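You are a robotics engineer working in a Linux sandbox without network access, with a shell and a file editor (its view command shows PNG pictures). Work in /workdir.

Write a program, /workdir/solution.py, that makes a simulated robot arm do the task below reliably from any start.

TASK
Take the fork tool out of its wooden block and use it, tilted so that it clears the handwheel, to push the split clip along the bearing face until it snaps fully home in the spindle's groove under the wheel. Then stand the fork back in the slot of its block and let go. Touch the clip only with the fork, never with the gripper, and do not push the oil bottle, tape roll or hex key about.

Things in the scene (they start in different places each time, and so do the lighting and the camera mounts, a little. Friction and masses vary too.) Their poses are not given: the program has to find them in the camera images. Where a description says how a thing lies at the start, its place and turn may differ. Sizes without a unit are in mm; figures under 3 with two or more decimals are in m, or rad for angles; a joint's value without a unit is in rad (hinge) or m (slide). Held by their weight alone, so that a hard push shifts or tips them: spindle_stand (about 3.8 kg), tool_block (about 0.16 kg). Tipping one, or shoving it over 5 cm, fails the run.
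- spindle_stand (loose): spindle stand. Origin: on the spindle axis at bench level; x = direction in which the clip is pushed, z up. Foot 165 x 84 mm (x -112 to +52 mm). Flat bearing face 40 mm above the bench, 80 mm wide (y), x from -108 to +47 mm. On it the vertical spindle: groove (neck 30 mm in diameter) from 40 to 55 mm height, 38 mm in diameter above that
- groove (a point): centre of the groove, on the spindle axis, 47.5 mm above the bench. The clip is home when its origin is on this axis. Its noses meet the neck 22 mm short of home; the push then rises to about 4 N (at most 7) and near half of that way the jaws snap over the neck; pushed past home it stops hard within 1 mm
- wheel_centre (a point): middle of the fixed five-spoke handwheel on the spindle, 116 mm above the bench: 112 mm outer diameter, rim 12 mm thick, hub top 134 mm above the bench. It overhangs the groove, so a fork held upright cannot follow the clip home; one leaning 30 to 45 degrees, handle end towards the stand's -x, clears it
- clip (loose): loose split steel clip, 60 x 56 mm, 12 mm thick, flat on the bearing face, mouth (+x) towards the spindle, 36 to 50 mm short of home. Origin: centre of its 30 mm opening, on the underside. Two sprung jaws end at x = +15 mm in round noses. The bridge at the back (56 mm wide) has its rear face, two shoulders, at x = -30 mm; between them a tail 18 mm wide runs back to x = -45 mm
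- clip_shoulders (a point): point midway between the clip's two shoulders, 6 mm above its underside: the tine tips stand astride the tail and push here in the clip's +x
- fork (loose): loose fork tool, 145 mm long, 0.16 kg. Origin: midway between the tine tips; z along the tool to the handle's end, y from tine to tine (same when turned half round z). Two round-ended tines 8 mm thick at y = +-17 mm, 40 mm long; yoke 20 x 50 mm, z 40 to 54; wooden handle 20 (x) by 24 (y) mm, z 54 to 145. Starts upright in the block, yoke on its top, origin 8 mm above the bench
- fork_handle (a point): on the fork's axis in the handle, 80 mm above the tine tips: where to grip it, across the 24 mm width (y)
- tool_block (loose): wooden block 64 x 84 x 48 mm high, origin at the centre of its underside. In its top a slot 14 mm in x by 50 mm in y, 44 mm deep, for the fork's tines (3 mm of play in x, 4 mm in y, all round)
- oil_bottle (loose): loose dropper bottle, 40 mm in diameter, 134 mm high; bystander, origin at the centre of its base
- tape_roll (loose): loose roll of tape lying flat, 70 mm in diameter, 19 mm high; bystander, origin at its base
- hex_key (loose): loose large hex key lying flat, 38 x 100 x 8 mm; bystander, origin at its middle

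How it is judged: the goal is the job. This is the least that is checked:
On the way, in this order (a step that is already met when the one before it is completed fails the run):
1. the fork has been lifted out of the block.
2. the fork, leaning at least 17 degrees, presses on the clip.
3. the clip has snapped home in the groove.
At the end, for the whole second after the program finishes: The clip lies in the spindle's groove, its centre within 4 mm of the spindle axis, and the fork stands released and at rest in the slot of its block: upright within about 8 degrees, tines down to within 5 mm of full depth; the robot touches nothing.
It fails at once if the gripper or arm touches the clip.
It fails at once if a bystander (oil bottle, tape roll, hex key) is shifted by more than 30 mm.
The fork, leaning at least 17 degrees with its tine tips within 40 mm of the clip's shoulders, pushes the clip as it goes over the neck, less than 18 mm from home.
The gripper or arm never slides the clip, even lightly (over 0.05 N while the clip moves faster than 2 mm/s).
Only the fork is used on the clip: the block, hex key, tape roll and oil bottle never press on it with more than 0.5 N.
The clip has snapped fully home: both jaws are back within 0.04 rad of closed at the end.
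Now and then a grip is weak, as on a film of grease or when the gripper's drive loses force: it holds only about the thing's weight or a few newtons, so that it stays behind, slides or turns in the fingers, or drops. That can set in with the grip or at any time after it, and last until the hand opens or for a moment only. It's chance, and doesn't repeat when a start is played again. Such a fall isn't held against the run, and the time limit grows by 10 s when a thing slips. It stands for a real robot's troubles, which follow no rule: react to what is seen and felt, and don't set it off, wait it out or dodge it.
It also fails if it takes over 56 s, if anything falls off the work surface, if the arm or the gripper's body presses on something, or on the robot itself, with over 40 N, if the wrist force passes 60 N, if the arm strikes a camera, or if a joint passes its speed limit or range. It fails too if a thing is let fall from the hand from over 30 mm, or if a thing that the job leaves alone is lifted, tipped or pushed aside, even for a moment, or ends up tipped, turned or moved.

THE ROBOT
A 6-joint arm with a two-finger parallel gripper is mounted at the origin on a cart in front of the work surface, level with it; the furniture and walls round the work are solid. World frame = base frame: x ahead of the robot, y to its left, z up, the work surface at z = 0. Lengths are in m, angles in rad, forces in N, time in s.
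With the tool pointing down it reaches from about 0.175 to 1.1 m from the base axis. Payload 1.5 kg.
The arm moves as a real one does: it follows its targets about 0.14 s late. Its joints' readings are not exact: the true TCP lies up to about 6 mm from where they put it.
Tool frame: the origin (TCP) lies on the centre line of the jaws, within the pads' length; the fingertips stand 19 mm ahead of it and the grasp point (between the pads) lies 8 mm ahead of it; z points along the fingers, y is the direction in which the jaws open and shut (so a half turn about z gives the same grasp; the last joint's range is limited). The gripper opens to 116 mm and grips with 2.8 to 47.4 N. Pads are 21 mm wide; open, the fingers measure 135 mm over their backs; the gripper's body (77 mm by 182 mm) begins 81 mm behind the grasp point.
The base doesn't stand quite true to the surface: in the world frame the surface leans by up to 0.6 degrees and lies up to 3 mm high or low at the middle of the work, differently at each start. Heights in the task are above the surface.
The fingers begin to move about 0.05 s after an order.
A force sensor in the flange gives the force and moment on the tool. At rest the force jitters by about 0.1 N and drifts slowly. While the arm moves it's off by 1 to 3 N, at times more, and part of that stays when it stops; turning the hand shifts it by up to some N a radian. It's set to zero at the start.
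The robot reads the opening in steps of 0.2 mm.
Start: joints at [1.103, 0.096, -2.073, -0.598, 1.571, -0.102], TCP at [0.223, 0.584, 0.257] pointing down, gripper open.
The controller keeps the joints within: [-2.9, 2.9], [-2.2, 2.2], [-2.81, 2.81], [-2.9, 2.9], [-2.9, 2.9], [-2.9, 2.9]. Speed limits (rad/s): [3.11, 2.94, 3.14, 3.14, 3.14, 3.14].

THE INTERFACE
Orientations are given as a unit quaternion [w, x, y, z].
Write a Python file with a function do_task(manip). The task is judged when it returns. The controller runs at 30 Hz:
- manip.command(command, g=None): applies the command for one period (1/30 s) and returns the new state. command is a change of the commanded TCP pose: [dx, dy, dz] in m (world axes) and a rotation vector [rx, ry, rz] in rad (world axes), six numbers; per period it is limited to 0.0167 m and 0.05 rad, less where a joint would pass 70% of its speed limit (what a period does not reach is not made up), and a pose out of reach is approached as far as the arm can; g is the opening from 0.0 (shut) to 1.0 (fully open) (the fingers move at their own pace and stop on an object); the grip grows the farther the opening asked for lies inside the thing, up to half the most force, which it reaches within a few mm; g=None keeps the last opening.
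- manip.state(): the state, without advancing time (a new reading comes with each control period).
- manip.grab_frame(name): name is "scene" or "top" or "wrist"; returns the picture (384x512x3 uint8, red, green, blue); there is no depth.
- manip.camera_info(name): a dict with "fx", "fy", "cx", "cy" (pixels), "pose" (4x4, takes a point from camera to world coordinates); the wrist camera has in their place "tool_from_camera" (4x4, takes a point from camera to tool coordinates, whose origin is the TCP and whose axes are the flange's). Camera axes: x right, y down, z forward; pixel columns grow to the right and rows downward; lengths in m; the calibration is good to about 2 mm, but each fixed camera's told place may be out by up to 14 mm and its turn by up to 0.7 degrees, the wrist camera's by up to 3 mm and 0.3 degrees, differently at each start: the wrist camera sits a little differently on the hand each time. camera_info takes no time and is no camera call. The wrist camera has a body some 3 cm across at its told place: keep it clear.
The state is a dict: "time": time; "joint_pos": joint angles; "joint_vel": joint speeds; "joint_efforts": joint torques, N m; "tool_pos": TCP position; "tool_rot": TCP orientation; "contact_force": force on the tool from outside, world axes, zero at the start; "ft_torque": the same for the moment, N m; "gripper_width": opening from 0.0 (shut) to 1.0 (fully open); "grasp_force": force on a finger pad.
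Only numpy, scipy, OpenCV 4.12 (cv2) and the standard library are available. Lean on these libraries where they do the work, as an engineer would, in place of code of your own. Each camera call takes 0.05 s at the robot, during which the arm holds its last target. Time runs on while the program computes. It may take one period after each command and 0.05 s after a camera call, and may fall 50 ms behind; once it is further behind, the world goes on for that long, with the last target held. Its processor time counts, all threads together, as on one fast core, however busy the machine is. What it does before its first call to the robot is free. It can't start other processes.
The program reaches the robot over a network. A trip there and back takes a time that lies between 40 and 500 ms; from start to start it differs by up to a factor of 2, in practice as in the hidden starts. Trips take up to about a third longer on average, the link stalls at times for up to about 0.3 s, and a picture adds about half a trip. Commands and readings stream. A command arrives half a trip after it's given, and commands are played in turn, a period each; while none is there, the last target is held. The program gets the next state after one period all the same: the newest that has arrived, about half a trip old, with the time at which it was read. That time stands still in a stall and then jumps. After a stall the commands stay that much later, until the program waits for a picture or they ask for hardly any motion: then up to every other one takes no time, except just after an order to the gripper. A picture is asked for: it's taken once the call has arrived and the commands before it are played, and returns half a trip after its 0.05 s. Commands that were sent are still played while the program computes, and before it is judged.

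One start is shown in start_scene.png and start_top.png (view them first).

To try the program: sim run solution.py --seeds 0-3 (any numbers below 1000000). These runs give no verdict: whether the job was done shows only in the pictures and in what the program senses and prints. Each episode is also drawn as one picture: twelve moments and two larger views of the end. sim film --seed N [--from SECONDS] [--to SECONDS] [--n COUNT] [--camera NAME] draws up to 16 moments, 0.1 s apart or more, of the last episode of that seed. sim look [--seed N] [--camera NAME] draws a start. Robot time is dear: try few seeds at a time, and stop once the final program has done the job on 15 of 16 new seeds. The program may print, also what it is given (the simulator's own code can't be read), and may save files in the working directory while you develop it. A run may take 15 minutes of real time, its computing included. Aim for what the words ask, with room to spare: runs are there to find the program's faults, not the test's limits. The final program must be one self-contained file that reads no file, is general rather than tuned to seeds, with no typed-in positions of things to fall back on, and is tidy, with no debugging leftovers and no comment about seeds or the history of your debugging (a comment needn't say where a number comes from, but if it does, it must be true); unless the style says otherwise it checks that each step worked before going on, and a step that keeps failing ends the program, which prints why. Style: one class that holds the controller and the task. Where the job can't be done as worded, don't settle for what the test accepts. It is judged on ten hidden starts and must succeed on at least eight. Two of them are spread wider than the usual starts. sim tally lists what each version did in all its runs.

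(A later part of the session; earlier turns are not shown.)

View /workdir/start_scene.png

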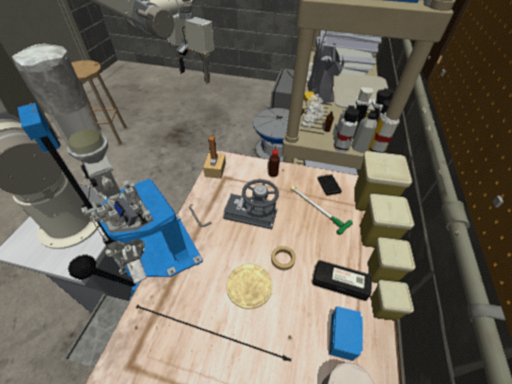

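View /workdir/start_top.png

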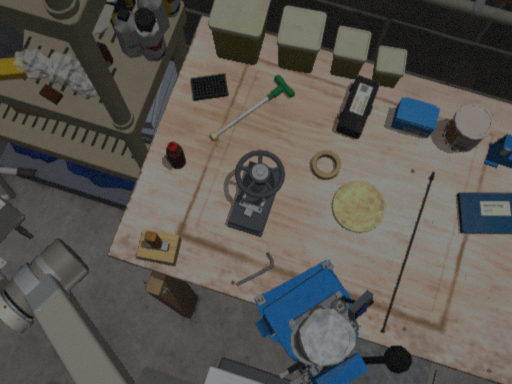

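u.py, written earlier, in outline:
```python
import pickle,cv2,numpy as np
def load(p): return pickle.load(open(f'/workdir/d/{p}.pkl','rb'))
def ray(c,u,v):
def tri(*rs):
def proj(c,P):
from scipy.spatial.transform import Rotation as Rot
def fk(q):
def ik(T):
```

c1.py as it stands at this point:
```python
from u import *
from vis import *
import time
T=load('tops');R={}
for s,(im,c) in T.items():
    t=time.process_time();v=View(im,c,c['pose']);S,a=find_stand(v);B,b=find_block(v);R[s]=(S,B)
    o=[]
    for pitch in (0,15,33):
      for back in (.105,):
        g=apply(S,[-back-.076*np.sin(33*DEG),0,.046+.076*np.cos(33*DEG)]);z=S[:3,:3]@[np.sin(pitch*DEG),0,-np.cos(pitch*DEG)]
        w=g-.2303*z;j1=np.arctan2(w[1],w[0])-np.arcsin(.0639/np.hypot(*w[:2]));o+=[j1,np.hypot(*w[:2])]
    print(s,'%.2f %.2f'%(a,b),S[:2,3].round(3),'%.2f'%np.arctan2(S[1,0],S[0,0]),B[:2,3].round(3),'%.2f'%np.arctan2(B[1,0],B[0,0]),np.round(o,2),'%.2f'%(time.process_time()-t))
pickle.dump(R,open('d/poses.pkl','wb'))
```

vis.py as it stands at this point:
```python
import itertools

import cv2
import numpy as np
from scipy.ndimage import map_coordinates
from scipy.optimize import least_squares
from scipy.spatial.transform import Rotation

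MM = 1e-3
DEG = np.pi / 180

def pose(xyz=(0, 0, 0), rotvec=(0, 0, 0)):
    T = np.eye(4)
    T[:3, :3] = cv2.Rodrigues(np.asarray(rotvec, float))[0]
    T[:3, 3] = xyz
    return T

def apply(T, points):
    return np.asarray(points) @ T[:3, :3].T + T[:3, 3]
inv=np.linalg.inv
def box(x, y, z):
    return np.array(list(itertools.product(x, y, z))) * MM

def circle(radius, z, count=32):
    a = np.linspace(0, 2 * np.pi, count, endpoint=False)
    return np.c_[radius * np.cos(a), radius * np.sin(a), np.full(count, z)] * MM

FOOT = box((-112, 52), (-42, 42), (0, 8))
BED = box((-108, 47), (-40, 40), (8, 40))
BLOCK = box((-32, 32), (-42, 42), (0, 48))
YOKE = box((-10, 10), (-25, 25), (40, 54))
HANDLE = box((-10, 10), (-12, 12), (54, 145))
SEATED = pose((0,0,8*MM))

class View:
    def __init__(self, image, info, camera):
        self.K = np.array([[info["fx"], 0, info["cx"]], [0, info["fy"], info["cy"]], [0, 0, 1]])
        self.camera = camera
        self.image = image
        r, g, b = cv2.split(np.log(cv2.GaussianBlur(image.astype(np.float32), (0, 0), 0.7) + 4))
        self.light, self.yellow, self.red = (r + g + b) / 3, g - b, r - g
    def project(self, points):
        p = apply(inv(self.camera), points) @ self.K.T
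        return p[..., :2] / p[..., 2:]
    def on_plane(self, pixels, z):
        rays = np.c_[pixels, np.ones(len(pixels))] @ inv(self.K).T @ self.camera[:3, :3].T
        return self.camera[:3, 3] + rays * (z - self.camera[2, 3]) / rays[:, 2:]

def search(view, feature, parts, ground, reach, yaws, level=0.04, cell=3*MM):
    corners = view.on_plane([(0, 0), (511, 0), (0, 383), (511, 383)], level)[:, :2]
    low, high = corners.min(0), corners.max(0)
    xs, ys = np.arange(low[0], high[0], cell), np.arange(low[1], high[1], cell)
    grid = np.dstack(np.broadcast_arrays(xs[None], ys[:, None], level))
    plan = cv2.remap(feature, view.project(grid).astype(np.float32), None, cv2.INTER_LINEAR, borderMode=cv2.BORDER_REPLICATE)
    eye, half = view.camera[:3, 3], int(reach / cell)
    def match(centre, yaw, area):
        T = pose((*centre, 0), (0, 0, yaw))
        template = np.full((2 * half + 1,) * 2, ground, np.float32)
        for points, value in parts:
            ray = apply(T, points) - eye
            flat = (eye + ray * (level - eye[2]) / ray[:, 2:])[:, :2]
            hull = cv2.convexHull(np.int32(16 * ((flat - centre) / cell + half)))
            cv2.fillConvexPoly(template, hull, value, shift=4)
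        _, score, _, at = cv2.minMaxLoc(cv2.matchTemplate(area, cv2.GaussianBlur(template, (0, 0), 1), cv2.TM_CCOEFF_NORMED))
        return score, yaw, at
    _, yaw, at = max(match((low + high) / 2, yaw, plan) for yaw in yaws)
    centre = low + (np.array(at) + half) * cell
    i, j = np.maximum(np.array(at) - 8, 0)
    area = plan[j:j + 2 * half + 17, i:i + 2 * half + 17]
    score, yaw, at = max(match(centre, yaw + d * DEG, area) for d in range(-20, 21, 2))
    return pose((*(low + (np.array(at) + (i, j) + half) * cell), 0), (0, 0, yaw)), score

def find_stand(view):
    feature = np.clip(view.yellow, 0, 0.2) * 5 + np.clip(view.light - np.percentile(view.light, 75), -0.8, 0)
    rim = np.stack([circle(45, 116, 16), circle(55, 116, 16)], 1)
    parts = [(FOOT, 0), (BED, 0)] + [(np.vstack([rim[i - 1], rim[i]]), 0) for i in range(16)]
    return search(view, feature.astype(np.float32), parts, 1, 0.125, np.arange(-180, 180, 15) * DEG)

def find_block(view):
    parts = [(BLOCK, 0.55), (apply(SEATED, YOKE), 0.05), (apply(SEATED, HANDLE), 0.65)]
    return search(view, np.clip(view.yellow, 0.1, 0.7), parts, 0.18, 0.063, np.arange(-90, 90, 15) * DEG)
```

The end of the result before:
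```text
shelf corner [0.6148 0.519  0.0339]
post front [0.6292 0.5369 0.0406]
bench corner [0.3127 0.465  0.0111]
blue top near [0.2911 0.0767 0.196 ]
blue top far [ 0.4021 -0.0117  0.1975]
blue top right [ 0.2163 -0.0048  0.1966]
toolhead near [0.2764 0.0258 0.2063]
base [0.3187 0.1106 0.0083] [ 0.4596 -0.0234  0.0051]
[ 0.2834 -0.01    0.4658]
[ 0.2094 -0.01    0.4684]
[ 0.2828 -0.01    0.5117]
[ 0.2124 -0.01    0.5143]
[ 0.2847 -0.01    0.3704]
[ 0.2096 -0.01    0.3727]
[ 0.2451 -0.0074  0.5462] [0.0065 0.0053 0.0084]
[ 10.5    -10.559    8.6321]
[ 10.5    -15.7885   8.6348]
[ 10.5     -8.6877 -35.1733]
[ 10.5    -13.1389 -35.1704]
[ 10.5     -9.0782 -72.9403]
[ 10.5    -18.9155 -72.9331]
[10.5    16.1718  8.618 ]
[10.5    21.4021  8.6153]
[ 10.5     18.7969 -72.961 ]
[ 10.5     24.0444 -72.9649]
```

```bash
cd /workdir; cat > plan.py <<'E'
from u import *
from vis import *
def seg(a,b,r,n): return np.c_[np.linspace(a,b,n),np.full(n,r)]
BODY=box((-26,26),(-79,-40,0,40,79),(-85,-140))
def clear(T):
    q=ik(T);P,y=fk(q)
    S=np.vstack([seg(P[0],P[1],.055,10),seg(P[1]+.005*y,P[2]+.005*y,.03,20),seg(P[2]-.04*y,P[3],.04,4),seg(P[3],P[4],.03,5),np.c_[apply(T,BODY),np.full(len(BODY),.018)],[[*apply(T,[.077,.024,-.161]),.025]]])
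    p,r=S[:,:3],S[:,3]
    def prism(d,top): return np.hypot(np.maximum(d,0),np.maximum(p[:,2]-top,0))+np.minimum(np.maximum(d,p[:,2]-top),0)-r
    hop=prism(np.hypot(p[:,0]-.246,p[:,1]+.008)-.04,.565).min()
    poly=np.float32([(.291,.08),(.405,-.012),(.3,-.12),(.21,-.005)])
    fr=prism(-np.array([cv2.pointPolygonTest(poly,(a,b),True) for a,b in p[:,:2]]),.2).min()
    sh=(np.hypot(np.maximum(.61-p[:,0],0),np.maximum(.515-p[:,1],0))-r).min()
    return min(hop,fr),sh,(2.81+q[2])*.3,(2.9-abs(q[5]))*.3,(np.sin(q[4])-.3)*.2
def rx(a):return pose(rotvec=(a*DEG,0,0))
def ry(a):return pose(rotvec=(0,a*DEG,0))
def rz(a):return pose(rotvec=(0,0,a*DEG))
def ev(S,B,G,lean):
    Ts=[B@pose((0,0,z))@G for z in (.008,.07)]+[S@pose((x,0,z))@ry(-lean)@G for x,z in ((-.092,.06),(-.092,.043),(-.032,.043))]
    return np.min([clear(T) for T in Ts],0)
if __name__=='__main__':
  for s,(S,B) in load('poses').items():
    if S[0,0]<0: S=S@rz(180)@pose((.03,0,0))
    Y=[ev(S,B,pose((0,0,.08))@ry(33-a)@rx(180)@pose((0,0,-.008)),33).min() for a in (0,10,20,33)]
    X=[ev(S,B,pose((0,0,.095))@rx(-f)@rz(90)@rx(180)@pose((0,0,-.008)),35) for f in (20,30,40,50,60)]
    print(s,(np.array(Y)*1000).round().astype(int),['%d%s'%(x.min()*1000,'psejw'[x.argmin()]) for x in X])
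E
python3 plan.py
```

```text
100 [27 24 22 29] ['53p', '57p', '56p', '52p', '35s']
101 [ -7  -5  -3 -26] ['-5p', '21p', '42p', '45w', '30w']
102 [-10  -7  -8 -24] ['13p', '42p', '56p', '50w', '41w']
103 [-29 -39 -69 -56] ['-37p', '-37p', '-18p', '0p', '19p']
104 [29 38 48 29] ['74p', '78p', '76w', '68s', '59s']
105 [  6  10  10 -20] ['28p', '57p', '58s', '51w', '43w']
106 [-32 -34 -30 -50] ['-7p', '8p', '33s', '20s', '0s']
107 [6 0 5 4] ['-1s', '-17s', '-22s', '-25s', '-25s']
108 [-25 -50 -50 -45] ['3p', '23p', '57p', '52w', '45w']
109 [-12  -9  -4 -22] ['22p', '33p', '39p', '42p', '39w']
110 [-20 -16 -15 -26] ['0p', '26p', '34p', '31s', '30s']
111 [-23 -21 -21 -36] ['-20p', '-11p', '14p', '35p', '25w']
112 [16 25 35 20] ['55s', '42s', '35s', '34s', '35s']
113 [  9 -10 -15 -23] ['21p', '50p', '65w', '52w', '46w']
114 [-19 -25 -53 -63] ['-22p', '-7p', '13p', '32s', '12s']
115 [ -4  -4 -10 -34] ['-19p', '-4p', '21p', '45w', '24w']
116 [-27 -22 -26 -15] ['4e', '17e', '35e', '24s', '14s']
117 [-18 -16 -11 -24] ['7p', '37p', '48p', '50w', '40w']
118 [-14 -12 -10   2] ['48e', '58s', '43s', '33s', '26s']
119 [-14  -7  -9 -18] ['33p', '58p', '66p', '58w', '54p']
120 [-16 -33 -56 -53] ['-18p', '-3p', '24p', '45w', '29w']
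121 [-57 -49 -58 -46] ['-3p', '20p', '36p', '41s', '32s']
122 [22 30 28 -3] ['72p', '82w', '73w', '68w', '68w']
123 [ -5   2   1 -18] ['39p', '64p', '68w', '58w', '55w']
124 [-17 -17 -34 -59] ['-21p', '-13p', '2p', '0s', '-1s']
125 [-10  -8  -2 -19] ['31p', '38p', '43p', '43p', '38p']
126 [-39 -44 -68 -48] ['-46p', '-48p', '-41p', '-17p', '-2p']
127 [-10 -37 -42 -36] ['-5p', '-2s', '-18s', '-25s', '-25s']
128 [-11 -16 -11  -9] ['40p', '64s', '58s', '47s', '37s']
129 [-35 -38 -41 -66] ['-49p', '-40p', '-29p', '-21p', '-4p']
130 [-64 -58 -59 -37] ['-2p', '19p', '48p', '53w', '47w']
131 [-42 -39 -40 -31] ['22p', '52p', '70w', '64w', '63w']
132 [-23 -29 -17 -21] ['-10e', '4e', '25e', '49w', '40w']
133 [-10 -30 -32 -26] ['8p', '31p', '64p', '50w', '42w']
134 [ 3 -7 -3 -4] ['35e', '51e', '65w', '50w', '41w']
135 [-45 -51 -40 -21] ['-12e', '-2e', '3s', '-13s', '-26s']
136 [34 41 49 11] ['64s', '46s', '32s', '23s', '18s']
137 [-36 -54 -41 -51] ['-2p', '11p', '30p', '47w', '34w']
138 [-26 -27 -43 -72] ['-33p', '-29p', '-19p', '-5p', '13s']
139 [-23 -22 -21 -12] ['44p', '45s', '30s', '9s', '-12s']
140 [  3  10  16 -12] ['53p', '66p', '68w', '60w', '58w']
141 [ -3   3  11 -14] ['44p', '60p', '64p', '58w', '54p']
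142 [-20 -19 -45 -57] ['-15p', '6p', '26p', '45w', '30w']
143 [-26 -50 -71 -50] ['-18p', '-11p', '11p', '29s', '27s']
144 [-39 -32 -45 -50] ['7p', '33p', '42p', '39s', '35s']
145 [-30 -32 -27 -23] ['11p', '33p', '39p', '41p', '36p']
146 [-46 -51 -48 -44] ['9p', '37p', '67w', '57w', '53w']
147 [-10  -8  -6 -26] ['-2p', '25p', '31s', '19s', '3s']
0 [24 35 45 13] ['20s', '12s', '6s', '2s', '-7s']
1 [ 1  4  3 -7] ['6e', '23s', '21s', '21s', '20s']
2 [22 20 24 12] ['19s', '12s', '7s', '1s', '-8s']
3 [-15 -14 -35 -53] ['-13p', '1p', '23p', '32s', '28s']
4 [-32 -28 -29 -16] ['37p', '68p', '74w', '64s', '56s']
5 [ -1  -1   5 -19] ['36p', '45p', '50p', '51p', '46p']
6 [-53 -62 -60 -64] ['-37p', '-11p', '7p', '33p', '32w']
7 [18 20 26  8] ['43p', '49p', '41s', '31s', '27s']
8 [-35 -36 -37 -60] ['-35p', '-35p', '-33p', '-11p', '21p']
9 [-40 -55 -46 -53] ['-3p', '9p', '23p', '35s', '30w']
10 [ -5 -13  -8  -9] ['45p', '79p', '72w', '67w', '67w']
11 [-23 -18  -4   6] ['48e', '39s', '28s', '22s', '20s']
```

```bash
cd /workdir; python3 - <<'E'
from u import *
O=[]
for s in range(12):
    im,c=load(f's0_{s}')['wrist'];c=dict(c,pose=c['tool_from_camera'])
    g=cv2.resize(cv2.GaussianBlur(im.mean(2),(0,0),.7),None,fx=4,fy=4,interpolation=cv2.INTER_CUBIC)
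    row=[]
    for (u,v),y in (((75,280),-.058),((335,280),.058)):
        m=(g<np.median(g[v*4-12:v*4+12,u*4-12:u*4+12])+17).astype(np.uint8);m=cv2.morphologyEx(m,cv2.MORPH_OPEN,np.ones((5,5)));n,l=cv2.connectedComponents(m);m=(l==l[v*4,u*4])
        vv,uu=np.nonzero(m);d=np.c_[((uu+.5)/4-.5-c['cx'])/c['fx'],((vv+.5)/4-.5-c['cy'])/c['fy'],np.ones(len(uu))]@c['pose'][:3,:3].T;o=c['pose'][:3,3]
        P=(o+d*((y-o[1])/d[:,1:2]))*1000;row+=[*np.percentile(P[:,0],[.5,99.5]),*np.percentile(P[:,2],[.2,99.8])]
    print(np.round(row,1));O.append(row)
print(np.median(O,0))
V,log,C=load('s1_0')
I=[cv2.convertScaleAbs(cv2.resize(x[220:,:,::-1],None,fx=3.5,fy=3.5,interpolation=cv2.INTER_CUBIC),alpha=1.8) for x in (load('s0_3')['wrist'][0],V[4][0],V[5][0])]
cv2.imwrite('pics/a.png',np.vstack(I))
E
for s in $(seq 100 139); do f=$(sim look --seed $s --camera wrist | awk '{print $2}'); mv $f d/wrist_$s.png; done
```

View /workdir/pics/a.png

```text
[-12.9   8.2 -41.9  16.4  -7.6  14.2 -52.1   9.5]
[ -9.3  11.  -45.4  11.  -15.1   9.6 -43.7  26.5]
[-12.5   8.1 -41.2  17.5  -9.7  12.2 -49.3  11.4]
[-10.   10.7 -43.3  14.5  -8.2  14.4 -49.8  13.3]
[ -9.7  11.3 -40.1  18.1  -7.6  15.2 -47.5  17.6]
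[ -8.4  12.8 -40.2  18.8  -4.4  17.5 -48.6  12. ]
[-11.4  10.  -43.3  15.6  -6.1  15.5 -51.7   7.7]
[ -9.6  11.1 -44.1  13.6 -10.1  13.  -46.9  18.3]
[ -9.4  11.1 -44.1  13.4 -11.6  11.7 -45.3  17.8]
[-11.4  10.1 -41.8  17.2  -5.7  16.7 -54.1   9.6]
[ -9.9  10.4 -43.4  13.  -14.8   9.  -40.7  26.7]
[-13.5   7.3 -38.3  19.6  -8.4  11.4 -49.4   9.8]
[ -9.9453  10.575  -42.5825  16.0036  -8.2926  13.587  -48.9246  12.6841]
```

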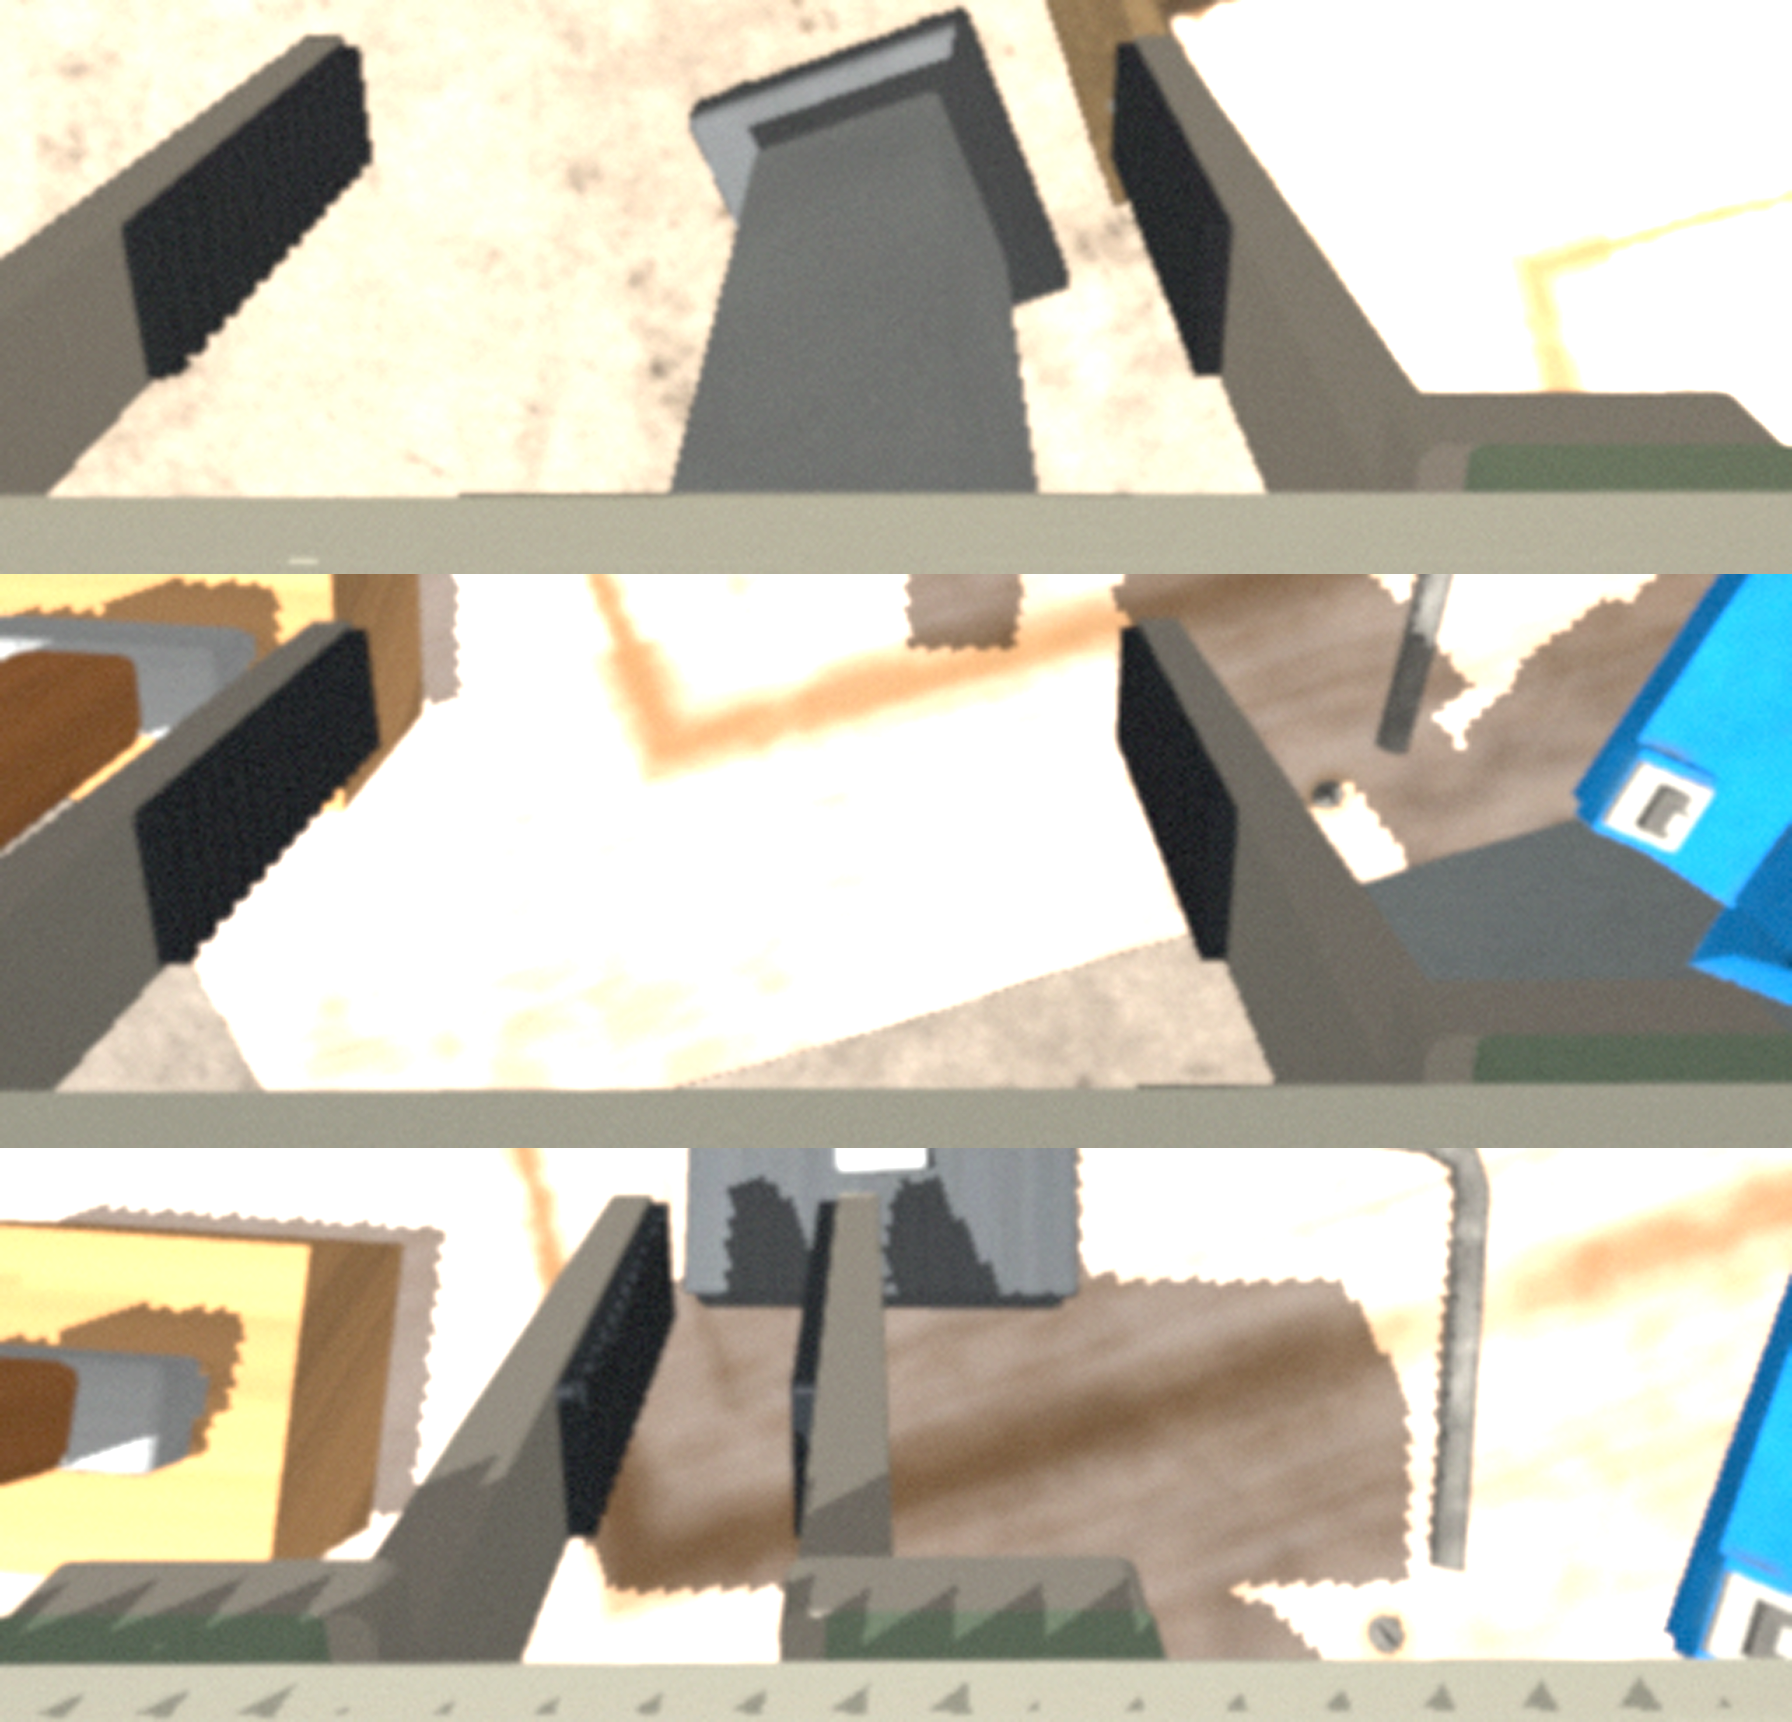

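```bash
cd /workdir; cat > vis.py <<'E'
import itertools

import cv2
import numpy as np
from numpy.linalg import inv, norm
from scipy.optimize import least_squares
from scipy.spatial import ConvexHull
from scipy.spatial.transform import Rotation

MM = 1e-3
DEG = np.pi / 180
RATE = 30


# ---------------------------------------------------------------- geometry

def pose(xyz=(0, 0, 0), rotvec=(0, 0, 0)):
    T = np.eye(4)
    T[:3, :3] = cv2.Rodrigues(np.array(rotvec, float))[0]
    T[:3, 3] = xyz
    return T


def shift(x=0, y=0, z=0):
    """Translation, in mm."""
    return pose(np.array([x, y, z]) * MM)


def turn(x=0, y=0, z=0):
    """Rotation, as a rotation vector in degrees."""
    return pose(rotvec=np.array([x, y, z]) * DEG)


def apply(T, points):
    return np.asarray(points) @ T[:3, :3].T + T[:3, 3]


def rotvec_of(T):
    return Rotation.from_matrix(T[:3, :3]).as_rotvec()


def yaw_of(T):
    return np.arctan2(T[1, 0], T[0, 0]) / DEG


def box(x, y, z):
    return np.array(list(itertools.product(x, y, z))) * MM


def drum(radius, heights, sides=16):
    angles = np.linspace(0, 2 * np.pi, sides, endpoint=False)
    return np.array([(radius * np.cos(a), radius * np.sin(a), z)
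                     for z in heights for a in angles]) * MM


# ------------------------------------------------------------ shape models

# How a material looks: log brightness against the bench, log green/blue, log red/green.
BENCH, IRON, STEEL, BEECH, WALNUT, FINGER, RUBBER, GLASS = range(8)
LOOKS = np.array([(0, .15, .13), (-1, -.03, -.03), (-.25, 0, 0), (-.3, .55, .33),
                  (-1, .75, .6), (-1, .1, .02), (-2.3, 0, 0), (-1.6, .6, 1)])


def solid(material, *points):
    """A convex piece: its material, corners and face planes."""
    points = np.vstack(points)
    return material, points, np.unique(ConvexHull(points).equations.round(6), axis=0)


def placed(T, shape):
    back = inv(T)
    return [(material, apply(T, points), planes @ back) for material, points, planes in shape]


def around(count, shape):
    return [piece for i in range(count) for piece in placed(turn(z=360 * i / count), shape)]


RIM_SECTION = apply(shift(50, 0, 116) @ turn(x=90), drum(6, [0], 8))
STAND = [solid(IRON, box((-112, 52), (-42, 42), (0, 10))),
         solid(IRON, box((-108, 47), (-40, 40), (10, 40))),
         solid(IRON, drum(15, (40, 55))),
         solid(IRON, drum(19, (55, 130))),
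         *around(16, [solid(IRON, RIM_SECTION, apply(turn(z=22.5), RIM_SECTION))])]
CLIP = [solid(STEEL, box((-30, -18), (-28, 28), (0, 12))),
        solid(STEEL, box((-45, -30), (-9, 9), (0, 12)))]
TINE = solid(STEEL, drum(1.5, [.3], 8), drum(3.3, [1.7], 8), drum(4.1, (4, 40), 8))
FORK = [*around(2, placed(shift(y=17), [TINE])),
        solid(STEEL, box((-10, 10), (-25, 25), (40, 54))),
        solid(WALNUT, box((-10, 10), (-10, 10), (54, 144)), box((-8, 8), (-12, 12), (54, 144)))]
BLOCK = [solid(BEECH, box((-32, 32), (-42, 42), (0, 48)))]
BOTTLE = [solid(GLASS, drum(20, (0, 80)), drum(10, [110]))]
SEATED = shift(z=8)
LOADED_BLOCK = BLOCK + placed(SEATED, FORK)
PAD = solid(RUBBER, box((-10.5, 10.5), (0, 3), [-41]), box((-9, 9), (0, 3), [17]))
FINGER_BACK = solid(FINGER, box((-14, 14), (3, 17), [-73]), box((-9.5, 9.5), (3, 8), [19]))
PALM = solid(FINGER, box((-38, 21), (-91, 91), (-75, -65)))


def hand_shape(opening):
    return around(2, placed(shift(y=opening / 2), [PAD, FINGER_BACK])) + [PALM]


# ------------------------------------------------------------------ vision

def make_view(image, info, camera):
    """A picture with its camera. The colour ratios in 'looks' hardly see shadows."""
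    rgb = cv2.GaussianBlur(image.astype(np.float32), (0, 0), 0.7)
    r, g, b = cv2.split(np.log(rgb + 4))
    K = np.array([[info["fx"], 0, info["cx"]], [0, info["fy"], info["cy"]], [0, 0, 1]])
    return SimpleNamespace(rgb=rgb, looks=cv2.merge([(r + g + b) / 3, g - b, r - g]),
                           P=K @ inv(camera)[:3], eye=camera[:3, 3])


def project(view, points):
    p = apply(view.P, points)
    return p[..., :2] / np.maximum(p[..., 2:], 0.01)


def rays(view, pixels):
    return np.c_[pixels, np.ones(len(pixels))] @ inv(view.P[:, :3]).T


def first_hit(view, pixels, shape):
    """Index of the piece seen at each pixel, -1 for none."""
    directions = rays(view, pixels)
    depth, index = np.full(len(pixels), np.inf), np.full(len(pixels), -1)
    for i, (_, _, planes) in enumerate(shape):
        slope = planes[:, :3] @ directions.T + 1e-12
        t = -(planes @ np.r_[view.eye, 1])[:, None] / slope
        enter, leave = np.where(slope < 0, t, 0).max(0), np.where(slope > 0, t, np.inf).min(0)
        hit = enter < np.minimum(leave, depth)
        depth[hit], index[hit] = enter[hit], i
    return index


def search(view, shape, feature, guesses, radius=600):
    """Template search along the bench, within `radius` pixels of each guess: (pose, score)."""
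    image = feature(view.looks - np.float32([np.percentile(view.looks[::4, ::4, 0], 75), 0, 0]))
    paint = feature(LOOKS).tolist()
    middle = np.vstack([points for _, points, _ in shape]).mean(0)

    def match(T, radius):
        pieces = sorted(((m, apply(T, p)) for m, p, _ in shape), key=lambda s: s[1][:, 2].max())
        hulls = [(material, project(view, points)) for material, points in pieces]
        x, y, w, h = np.add(cv2.boundingRect(np.vstack([p for _, p in hulls]).astype(np.int32)),
                            (-6, -6, 12, 12))
        left, top = max(x - radius, 0), max(y - radius, 0)
        area = image[top:max(y + h + radius, 0), left:max(x + w + radius, 0)]
        if area.shape[0] < h or area.shape[1] < w:
            return T, 0
        template = np.full((h, w), paint[BENCH], np.float32)
        for material, pixels in hulls:
            hull = cv2.convexHull(np.int32(16 * (pixels - (x, y))))
            cv2.fillConvexPoly(template, hull, paint[material], shift=4)
        template = cv2.GaussianBlur(template, (0, 0), 1)
        _, score, _, at = cv2.minMaxLoc(cv2.matchTemplate(area, template, cv2.TM_CCOEFF_NORMED))
        old = apply(T, middle)
        ray = rays(view, [project(view, old) + at + (left - x, top - y)])[0]
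        return pose(view.eye + ray * (old[2] - view.eye[2]) / ray[2] - old) @ T, score

    # The second match redraws each candidate in the perspective of the place where it was found.
    return max((match(match(T, radius)[0], 12) for T in guesses), key=lambda found: found[1])


def iron_like(looks):
    return 5 * np.clip(looks[..., 1], 0, 0.2) + np.clip(looks[..., 0], -0.8, 0)


def wood_like(looks):
    return np.clip(looks[..., 1], 0.1, 0.7)


def red_like(looks):
    return np.clip(looks[..., 2], 0.3, 1)


def outline(view, shape, others, spacing=3):
    """Visible points where `shape` borders another material: points, normals, step in looks."""
    points, normals, owners = [], [], []
    for i, (_, corners, _) in enumerate(shape):
        pixels = project(view, corners)
        a = cv2.convexHull(pixels.astype(np.float32), returnPoints=False).ravel()
        b = np.roll(a, -1)
        edges = pixels[b] - pixels[a]
        lengths = norm(edges, axis=1)
        ends = np.cumsum(lengths)
        along = np.arange(0, ends[-1], max(spacing, ends[-1] / 400))
        k = np.minimum(np.searchsorted(ends, along), len(a) - 1)
        back = ((ends[k] - along) / lengths[k])[:, None]
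        points.append(corners[a[k]] * back + corners[b[k]] * (1 - back))
        normals.append(edges[k, ::-1] * (1, -1) / lengths[k, None])
        owners.append(np.full(len(k), i))
    points, normals, owners = map(np.concatenate, (points, normals, owners))
    pixels, scene = project(view, points), shape + others
    materials = np.array([piece[0] for piece in scene] + [BENCH])
    inner, outer, beyond = first_hit(
        view, np.vstack([pixels + d * normals for d in (-1, 0.7, 3)]), scene).reshape(3, -1)
    keep = ((inner == owners) & (materials[outer] != materials[owners])
            & (materials[outer] == materials[beyond])
            & (pixels > 3).all(1) & (pixels < np.subtract(view.rgb.shape[1::-1], 4)).all(1))
    return points[keep], normals[keep], (LOOKS[materials[outer]] - LOOKS[materials[owners]])[keep]


def find_edges(view, pixels, normals, steps, reach):
    """Look along each normal for the expected step: where it lies, and whether it is there."""
    offsets = np.arange(-reach - 3, reach + 3.1, 0.5)
    lines = (pixels[:, None] + offsets[:, None] * normals[:, None]).astype(np.float32)
    looks, rgb = (cv2.remap(image, lines, None, cv2.INTER_LINEAR, borderMode=cv2.BORDER_REPLICATE)
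                  for image in (view.looks, view.rgb))
    weights = steps * (0.04, 1, 1)
    weights /= (weights * steps).sum(1, keepdims=True)
    response = np.einsum("nkc,nc->nk", looks[:, 9:-3] - looks[:, 3:-9], weights)
    best = (np.tanh(response) * (1 - 0.3 * (offsets[6:-6] / reach) ** 2)).argmax(1)
    rows = np.arange(len(pixels))
    # The exact place is taken from plain colours, as logarithms pull an edge to its dark side.
    window = rgb[rows[:, None], best[:, None] + np.arange(2, 11)]
    rise = np.einsum("nkc,nc->nk", np.diff(window, axis=1), window[:, -1] - window[:, 0])
    rise = np.maximum(rise, 1e-3) ** 2
    where = offsets[best + 6] + rise @ np.linspace(-1.75, 1.75, 8) / rise.sum(1)
    return pixels + where[:, None] * normals, response[rows, best] > 0.25


def fit(view, shape, guess, spread, others=(), reaches=(10, 5, 3, 2), frame=None):
    """Fit a shape's outline to a picture: (pose, share of the outline that was confirmed).

    `spread` is how far the guess may be out, in mm and degrees along the axes of `frame`.
    """
    frame = guess if frame is None else frame
    rest = inv(frame) @ guess
    scale = np.array(spread) * np.repeat([MM, DEG], 3)

    def pose_at(x):
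        return frame @ pose(*(x * scale).reshape(2, 3)) @ rest

    def misses(x):
        return ((project(view, apply(pose_at(x), own)) - edges) * normals).sum(1)[found]

    x = np.zeros(6)
    for reach in reaches:
        T = pose_at(x)
        points, normals, steps = outline(view, placed(T, shape), list(others))
        if len(points) < 12:
            return guess, 0
        own = apply(inv(T), points)
        edges, found = find_edges(view, project(view, points), normals, steps, reach)
        soft = reach / 2.5
        x = least_squares(lambda x: np.r_[soft * np.arctan(misses(x) / soft), x], x,
                          method="lm", ftol=1e-3).x
    return pose_at(x), (abs(misses(x)) < 1.2).sum() / len(points)
E
sed -i 's/^import itertools/import itertools\nfrom types import SimpleNamespace/' vis.py
cat >> u.py <<'E'
def draw(view,shapes,others=[],k=2,crop=None):
    import vis
    I=cv2.resize(view.rgb[:,:,::-1].clip(0,255).astype(np.uint8),None,fx=k,fy=k,interpolation=cv2.INTER_CUBIC)
    for i,s in enumerate(shapes):
        p,n,st=vis.outline(view,s,others+[x for j,o in enumerate(shapes) if j!=i for x in o])
        for a in vis.project(view,p): cv2.circle(I,tuple(np.int32(((a+.5)*k-.5)*16)),16,[(0,255,0),(0,0,255),(255,0,255),(255,255,0),(0,255,255)][i%5],-1,cv2.LINE_AA,4)
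    if crop: I=I[crop[1]*k:crop[3]*k,crop[0]*k:crop[2]*k]
    return I
def sheet(I,n,f='a'):
    I=list(I)
    while len(I)%n:I.append(I[0]*0)
    cv2.imwrite(f'/workdir/pics/{f}.png',np.vstack([np.hstack(I[i:i+n]) for i in range(0,len(I),n)]))
def pp(T): return np.r_[T[:3,3]*1000,Rot.from_matrix(T[:3,:3]).as_euler('xyz',degrees=True)].round(1)
E
cat > c1.py <<'E'
from u import *
from vis import *
import time
T=load('tops');R={}
for s,(im,c) in T.items():
    t=time.process_time();v=make_view(im,c,c['pose']);r=rays(v,[(256,192)])[0];mid=pose(v.eye-r*v.eye[2]/r[2])
    S,a=search(v,STAND,iron_like,[mid@turn(z=y) for y in range(-180,180,12)])
    B,b=search(v,LOADED_BLOCK,wood_like,[mid@turn(z=y) for y in range(-90,90,12)])
    O,o=search(v,BOTTLE,red_like,[mid])
    S,a2=fit(v,STAND,S,(10,10,.1,.01,.01,8),reaches=(4,3,2));B,b2=fit(v,LOADED_BLOCK,B,(10,10,.1,.01,.01,8),reaches=(4,3,2))
    R[s]=(S,B,O)
    print(s,'%.2f %.2f %.2f | %.2f %.2f'%(a,b,o,a2,b2),pp(S)[[0,1,5]],pp(B)[[0,1,5]],pp(O)[:2],'%.2f'%(time.process_time()-t))
pickle.dump(R,open('d/poses.pkl','wb'))
c=load('s0_0')['wrist'][1];X=[];I=[]
for im in [load(f's0_{s}')['wrist'][0] for s in range(12)]+[cv2.imread(f'd/wrist_{s}.png')[:,:,::-1] for s in range(100,140)]:
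    v=make_view(im,c,c['tool_from_camera']);H=hand_shape(116);pads=[h for h in H if h[0]==RUBBER];rest=[h for h in H if h[0]!=RUBBER]
    T=np.eye(4)
    for r in ((10,5),(3,2)): T,q=fit(v,pads,T,(2,2,2,.01,.01,.01),placed(T,rest),r)
    X.append([*pp(T)[:3],q]);I.append(draw(v,[placed(T,pads),placed(T,rest)],k=4,crop=(0,220,420,384)))
print(np.array(X)[:12],np.mean(X,0),np.min(X,0),np.max(X,0));sheet(I[:3],1)
E
python3 c1.py
```

View /workdir/pics/a.png

```text
100 0.88 0.78 0.36 | 0.85 0.65 [667.7 215.3 -19.3] [488.1 253.2 -10.7] [620.6 382.1] 0.22
101 0.90 0.83 0.59 | 0.86 0.94 [664.6 174.8  -1.6] [465.4 372.9   6.6] [571.7 344. ] 0.20
102 0.90 0.89 0.51 | 0.90 0.57 [634.4 159.7 -10.3] [423.4 276.9  -7.2] [643.  719.7] 0.20
103 0.90 0.85 0.50 | 0.90 0.91 [613.1 142.5  11.1] [484.6 317.9   9.9] [645.7 718.6] 0.19
104 0.91 0.90 0.53 | 0.93 0.95 [600.8 235.8 -16. ] [417.7 349.5   2.1] [645.6 725.3] 0.19
105 0.89 0.86 0.55 | 0.92 0.99 [626.5 201.8  -3.3] [472.6 373.4   9.7] [586.2 362.4] 0.19
106 0.86 0.87 0.53 | 0.86 0.95 [681.8  99.8  -3.7] [517.1 307.3 -20.1] [642.9 719.6] 0.18
107 0.86 0.84 0.53 | 0.92 0.97 [511.7 250.4   5. ] [535.2 376.7 -13.9] [623.4 347.2] 0.19
108 0.88 0.89 0.51 | 0.92 0.87 [577.  128.5  -8.1] [401.2 304.5   1.9] [644.2 721.8] 0.19
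109 0.91 0.88 0.56 | 0.93 0.96 [689.1 146.2  -9. ] [415.  345.8   1. ] [609.7 372.8] 0.20
110 0.88 0.90 0.57 | 0.87 0.94 [713.7 135.8  -2.7] [488.9 339.9 -11.2] [640. 396.] 0.19
111 0.89 0.94 0.73 | 0.93 0.93 [668.2 143.7   2.1] [403.5 336.2   9.5] [592.4 378.1] 0.19
112 0.90 0.84 0.57 | 0.93 0.96 [609.2 203.4 -19.9] [515.2 356.5  12.6] [603.  363.8] 0.19
113 0.91 0.79 0.43 | 0.85 0.83 [567.4 206.9   0.1] [437.9 354.3   4.6] [644.1 718.8] 0.19
114 0.88 0.91 0.57 | 0.90 0.97 [617.5 156.1   3.6] [515.6 298.6 -22.6] [586.9 413.1] 0.21
115 0.89 0.78 0.49 | 0.88 0.78 [647.7 196.1   8.1] [429.9 292.1 -15.3] [648.4 725.6] 0.20
116 0.93 0.85 0.46 | 0.90 0.84 [488.8 225.6  11.7] [469.5 375.8 -14.2] [643.6 727.5] 0.20
117 0.90 0.88 0.69 | 0.79 0.93 [651.5 134.9  -7.9] [472.5 278.8  -8.9] [645.4 409.4] 0.21
118 0.91 0.85 0.53 | 0.93 0.91 [498.8 185.2 -13. ] [537.6 325.7  12.4] [576.8 423. ] 0.20
119 0.89 0.85 0.50 | 0.94 0.84 [616.5 141.9 -15.2] [466.1 327.1  16.6] [653.3 726.9] 0.19
120 0.91 0.87 0.50 | 0.93 0.95 [605.3 155.6   1.9] [365.9 318.4  -2.2] [650.3 729. ] 0.19
121 0.91 0.81 0.37 | 0.88 0.76 [535.3 149.9  -0.9] [526.4 317.6   6.6] [651.8 719.4] 0.19
122 0.91 0.82 0.51 | 0.95 0.79 [568.1 218.8 -13. ] [433.8 371.    5.4] [649.6 730.9] 0.20
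123 0.88 0.89 0.59 | 0.93 0.94 [616.2 164.3 -14.4] [466.6 293.  -11.6] [615.3 369.6] 0.20
124 0.89 0.92 0.58 | 0.89 0.93 [640.5 162.8   6.1] [502.2 363.8 -16.3] [612. 376.] 0.21
125 0.92 0.79 0.36 | 0.89 0.77 [711.8 136.3 -13.8] [473.5 401.3   9.7] [650.  420.7] 0.20
126 0.92 0.91 0.52 | 0.95 0.94 [608.3 133.4  13.3] [471.8 315.5 -18.3] [647.3 732.4] 0.20
127 0.91 0.87 0.51 | 0.95 0.94 [564.4 212.3  11.2] [533.3 354.  -15.5] [641.9 721.6] 0.21
128 0.89 0.90 0.63 | 0.91 0.94 [531.9 193.6  -7.1] [476.1 341.6  -7.1] [655.6 401.4] 0.19
129 0.91 0.90 0.53 | 0.91 0.92 [675.4 142.   10. ] [403.5 267.7  19.6] [642.3 728.1] 0.19
130 0.87 0.86 0.54 | 0.93 0.91 [519.1 125.2  -6.9] [392.  317.7  11.8] [620.5 376.2] 0.20
131 0.90 0.85 0.49 | 0.92 0.94 [530.4 134.7 -15.6] [498.8 277.2   7.9] [643.2 712. ] 0.18
132 0.93 0.85 0.72 | 0.92 0.89 [463.4 213.    9.8] [456.  348.7  20.2] [643.1 397.3] 0.19
133 0.91 0.85 0.49 | 0.89 0.92 [567.1 181.1  -1. ] [416.2 329.6   7.6] [648.5 725.3] 0.20
134 0.89 0.94 0.64 | 0.95 0.94 [519.5 249.6   6.6] [411.9 415.4  -6.6] [573.9 402.4] 0.21
135 0.86 0.86 0.49 | 0.88 0.85 [489.4 193.9  13.1] [545.6 331.8 -16.1] [641.9 711. ] 0.21
136 0.88 0.89 0.50 | 0.84 0.95 [581.2 258.4  -7.6] [454.6 405.  -17.1] [645.7 716.7] 0.20
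137 0.92 0.88 0.56 | 0.93 0.86 [557.7 164.8   0.9] [396.8 276.6  12.9] [585.9 356.4] 0.19
138 0.94 0.81 0.35 | 0.84 0.74 [637.4 155.7  11.6] [482.6 366.2 -11.5] [649.7 732.8] 0.21
139 0.87 0.87 0.44 | 0.94 0.84 [525.5 154.7 -18. ] [570.4 306.1 -18.5] [641.8 718.5] 0.22
140 0.92 0.88 0.51 | 0.93 0.99 [615.7 184.8 -12.5] [423.9 304.7   8.3] [641.3 723.2] 0.23
141 0.92 0.91 0.61 | 0.94 0.84 [627.7 169.3 -14.4] [380.8 316.6  -3.6] [591.7 369.2] 0.23
142 0.91 0.84 0.51 | 0.89 0.66 [621.4 147.4  -2.3] [449.1 293.5 -20.8] [644.  722.2] 0.19
143 0.90 0.82 0.47 | 0.79 0.79 [597.  130.7   2.3] [513.9 350.6  11. ] [649.1 724.7] 0.20
144 0.90 0.83 0.37 | 0.88 0.76 [617.4  81.2 -17.4] [540.3 283.8  -0.6] [608.8 390.3] 0.19
145 0.85 0.90 0.56 | 0.83 0.91 [700.9  82.5 -13.4] [408.4 302.8  -3.7] [583.3 367.5] 0.19
146 0.90 0.87 0.51 | 0.82 0.72 [546.3 126.4 -10. ] [388.7 351.1  -8.9] [642.8 717.3] 0.19
147 0.92 0.92 0.58 | 0.90 0.94 [673.5 164.3  -2.8] [513.7 310.7 -16.8] [637.8 383.2] 0.21
0 0.89 0.88 0.59 | 0.93 0.91 [560.7 213.  -19.5] [492.8 404.  -23.1] [623.  371.4] 0.21
1 0.92 0.87 0.60 | 0.96 0.96 [455.6 265.   11.4] [484.2 409.5   2.4] [584.  378.6] 0.21
2 0.86 0.89 0.54 | 0.95 0.97 [533.1 208.4 -17. ] [502.1 393.1 -15.4] [655.3 750.6] 0.22
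3 0.93 0.88 0.59 | 0.88 0.99 [630.3 160.    0.7] [545.  287.8   0.4] [565.4 395.7] 0.22
4 0.88 0.87 0.54 | 0.93 0.93 [515.7 148.3 -17.9] [461.1 329.3  -1.7] [628.3 381.1] 0.21
5 0.92 0.88 0.61 | 0.90 0.96 [664.6 164.4 -11.1] [395.  382.5 -12.3] [571.2 340.6] 0.20
6 0.85 0.76 0.51 | 0.84 0.83 [563.7  80.7  -6.8] [425.1 375.8  15.7] [622.2 721.2] 0.21
7 0.93 0.87 0.50 | 0.90 0.96 [677.  206.6 -12. ] [494.5 310.4 -10.2] [621.5 721.3] 0.22
8 0.90 0.88 0.61 | 0.89 0.94 [653.2 128.3   7.8] [367.  365.7 -10.7] [610.4 417.4] 0.23
9 0.89 0.89 0.53 | 0.95 0.85 [550.4 174.1   6.5] [477.4 311.8 -20. ] [642.8 726. ] 0.22
10 0.92 0.88 0.52 | 0.93 0.79 [546.4 169.3 -15.8] [363.3 320.   -7.5] [638.3 742.6] 0.23
11 0.80 0.86 0.57 | 0.96 0.96 [459.1 174.7 -18.7] [533.8 317.4   0.2] [613.1 399.8] 0.23
[[-2.7     1.1    -1.4     0.8649]
 [-2.3    -1.8    -0.6     0.8962]
 [-3.      0.7     0.5     0.9245]
 [-0.9     0.3    -1.5     0.8991]
 [-0.6     0.4     2.2     0.8932]
 [ 1.2     1.      1.2     0.9082]
 [-1.2     1.2    -2.5     0.9091]
 [-1.3    -0.4    -0.9     0.8981]
 [-1.6    -0.7    -0.5     0.934 ]
 [-0.9     1.6    -0.8     0.6857]
 [-2.8    -1.6     1.1     0.8785]
 [-3.3     1.3     1.2     0.9533]] [-0.9885  0.2385  0.2885  0.8728] [-3.8 -3.6 -2.5  0.4] [2.1    3.     4.1    0.9684]
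```

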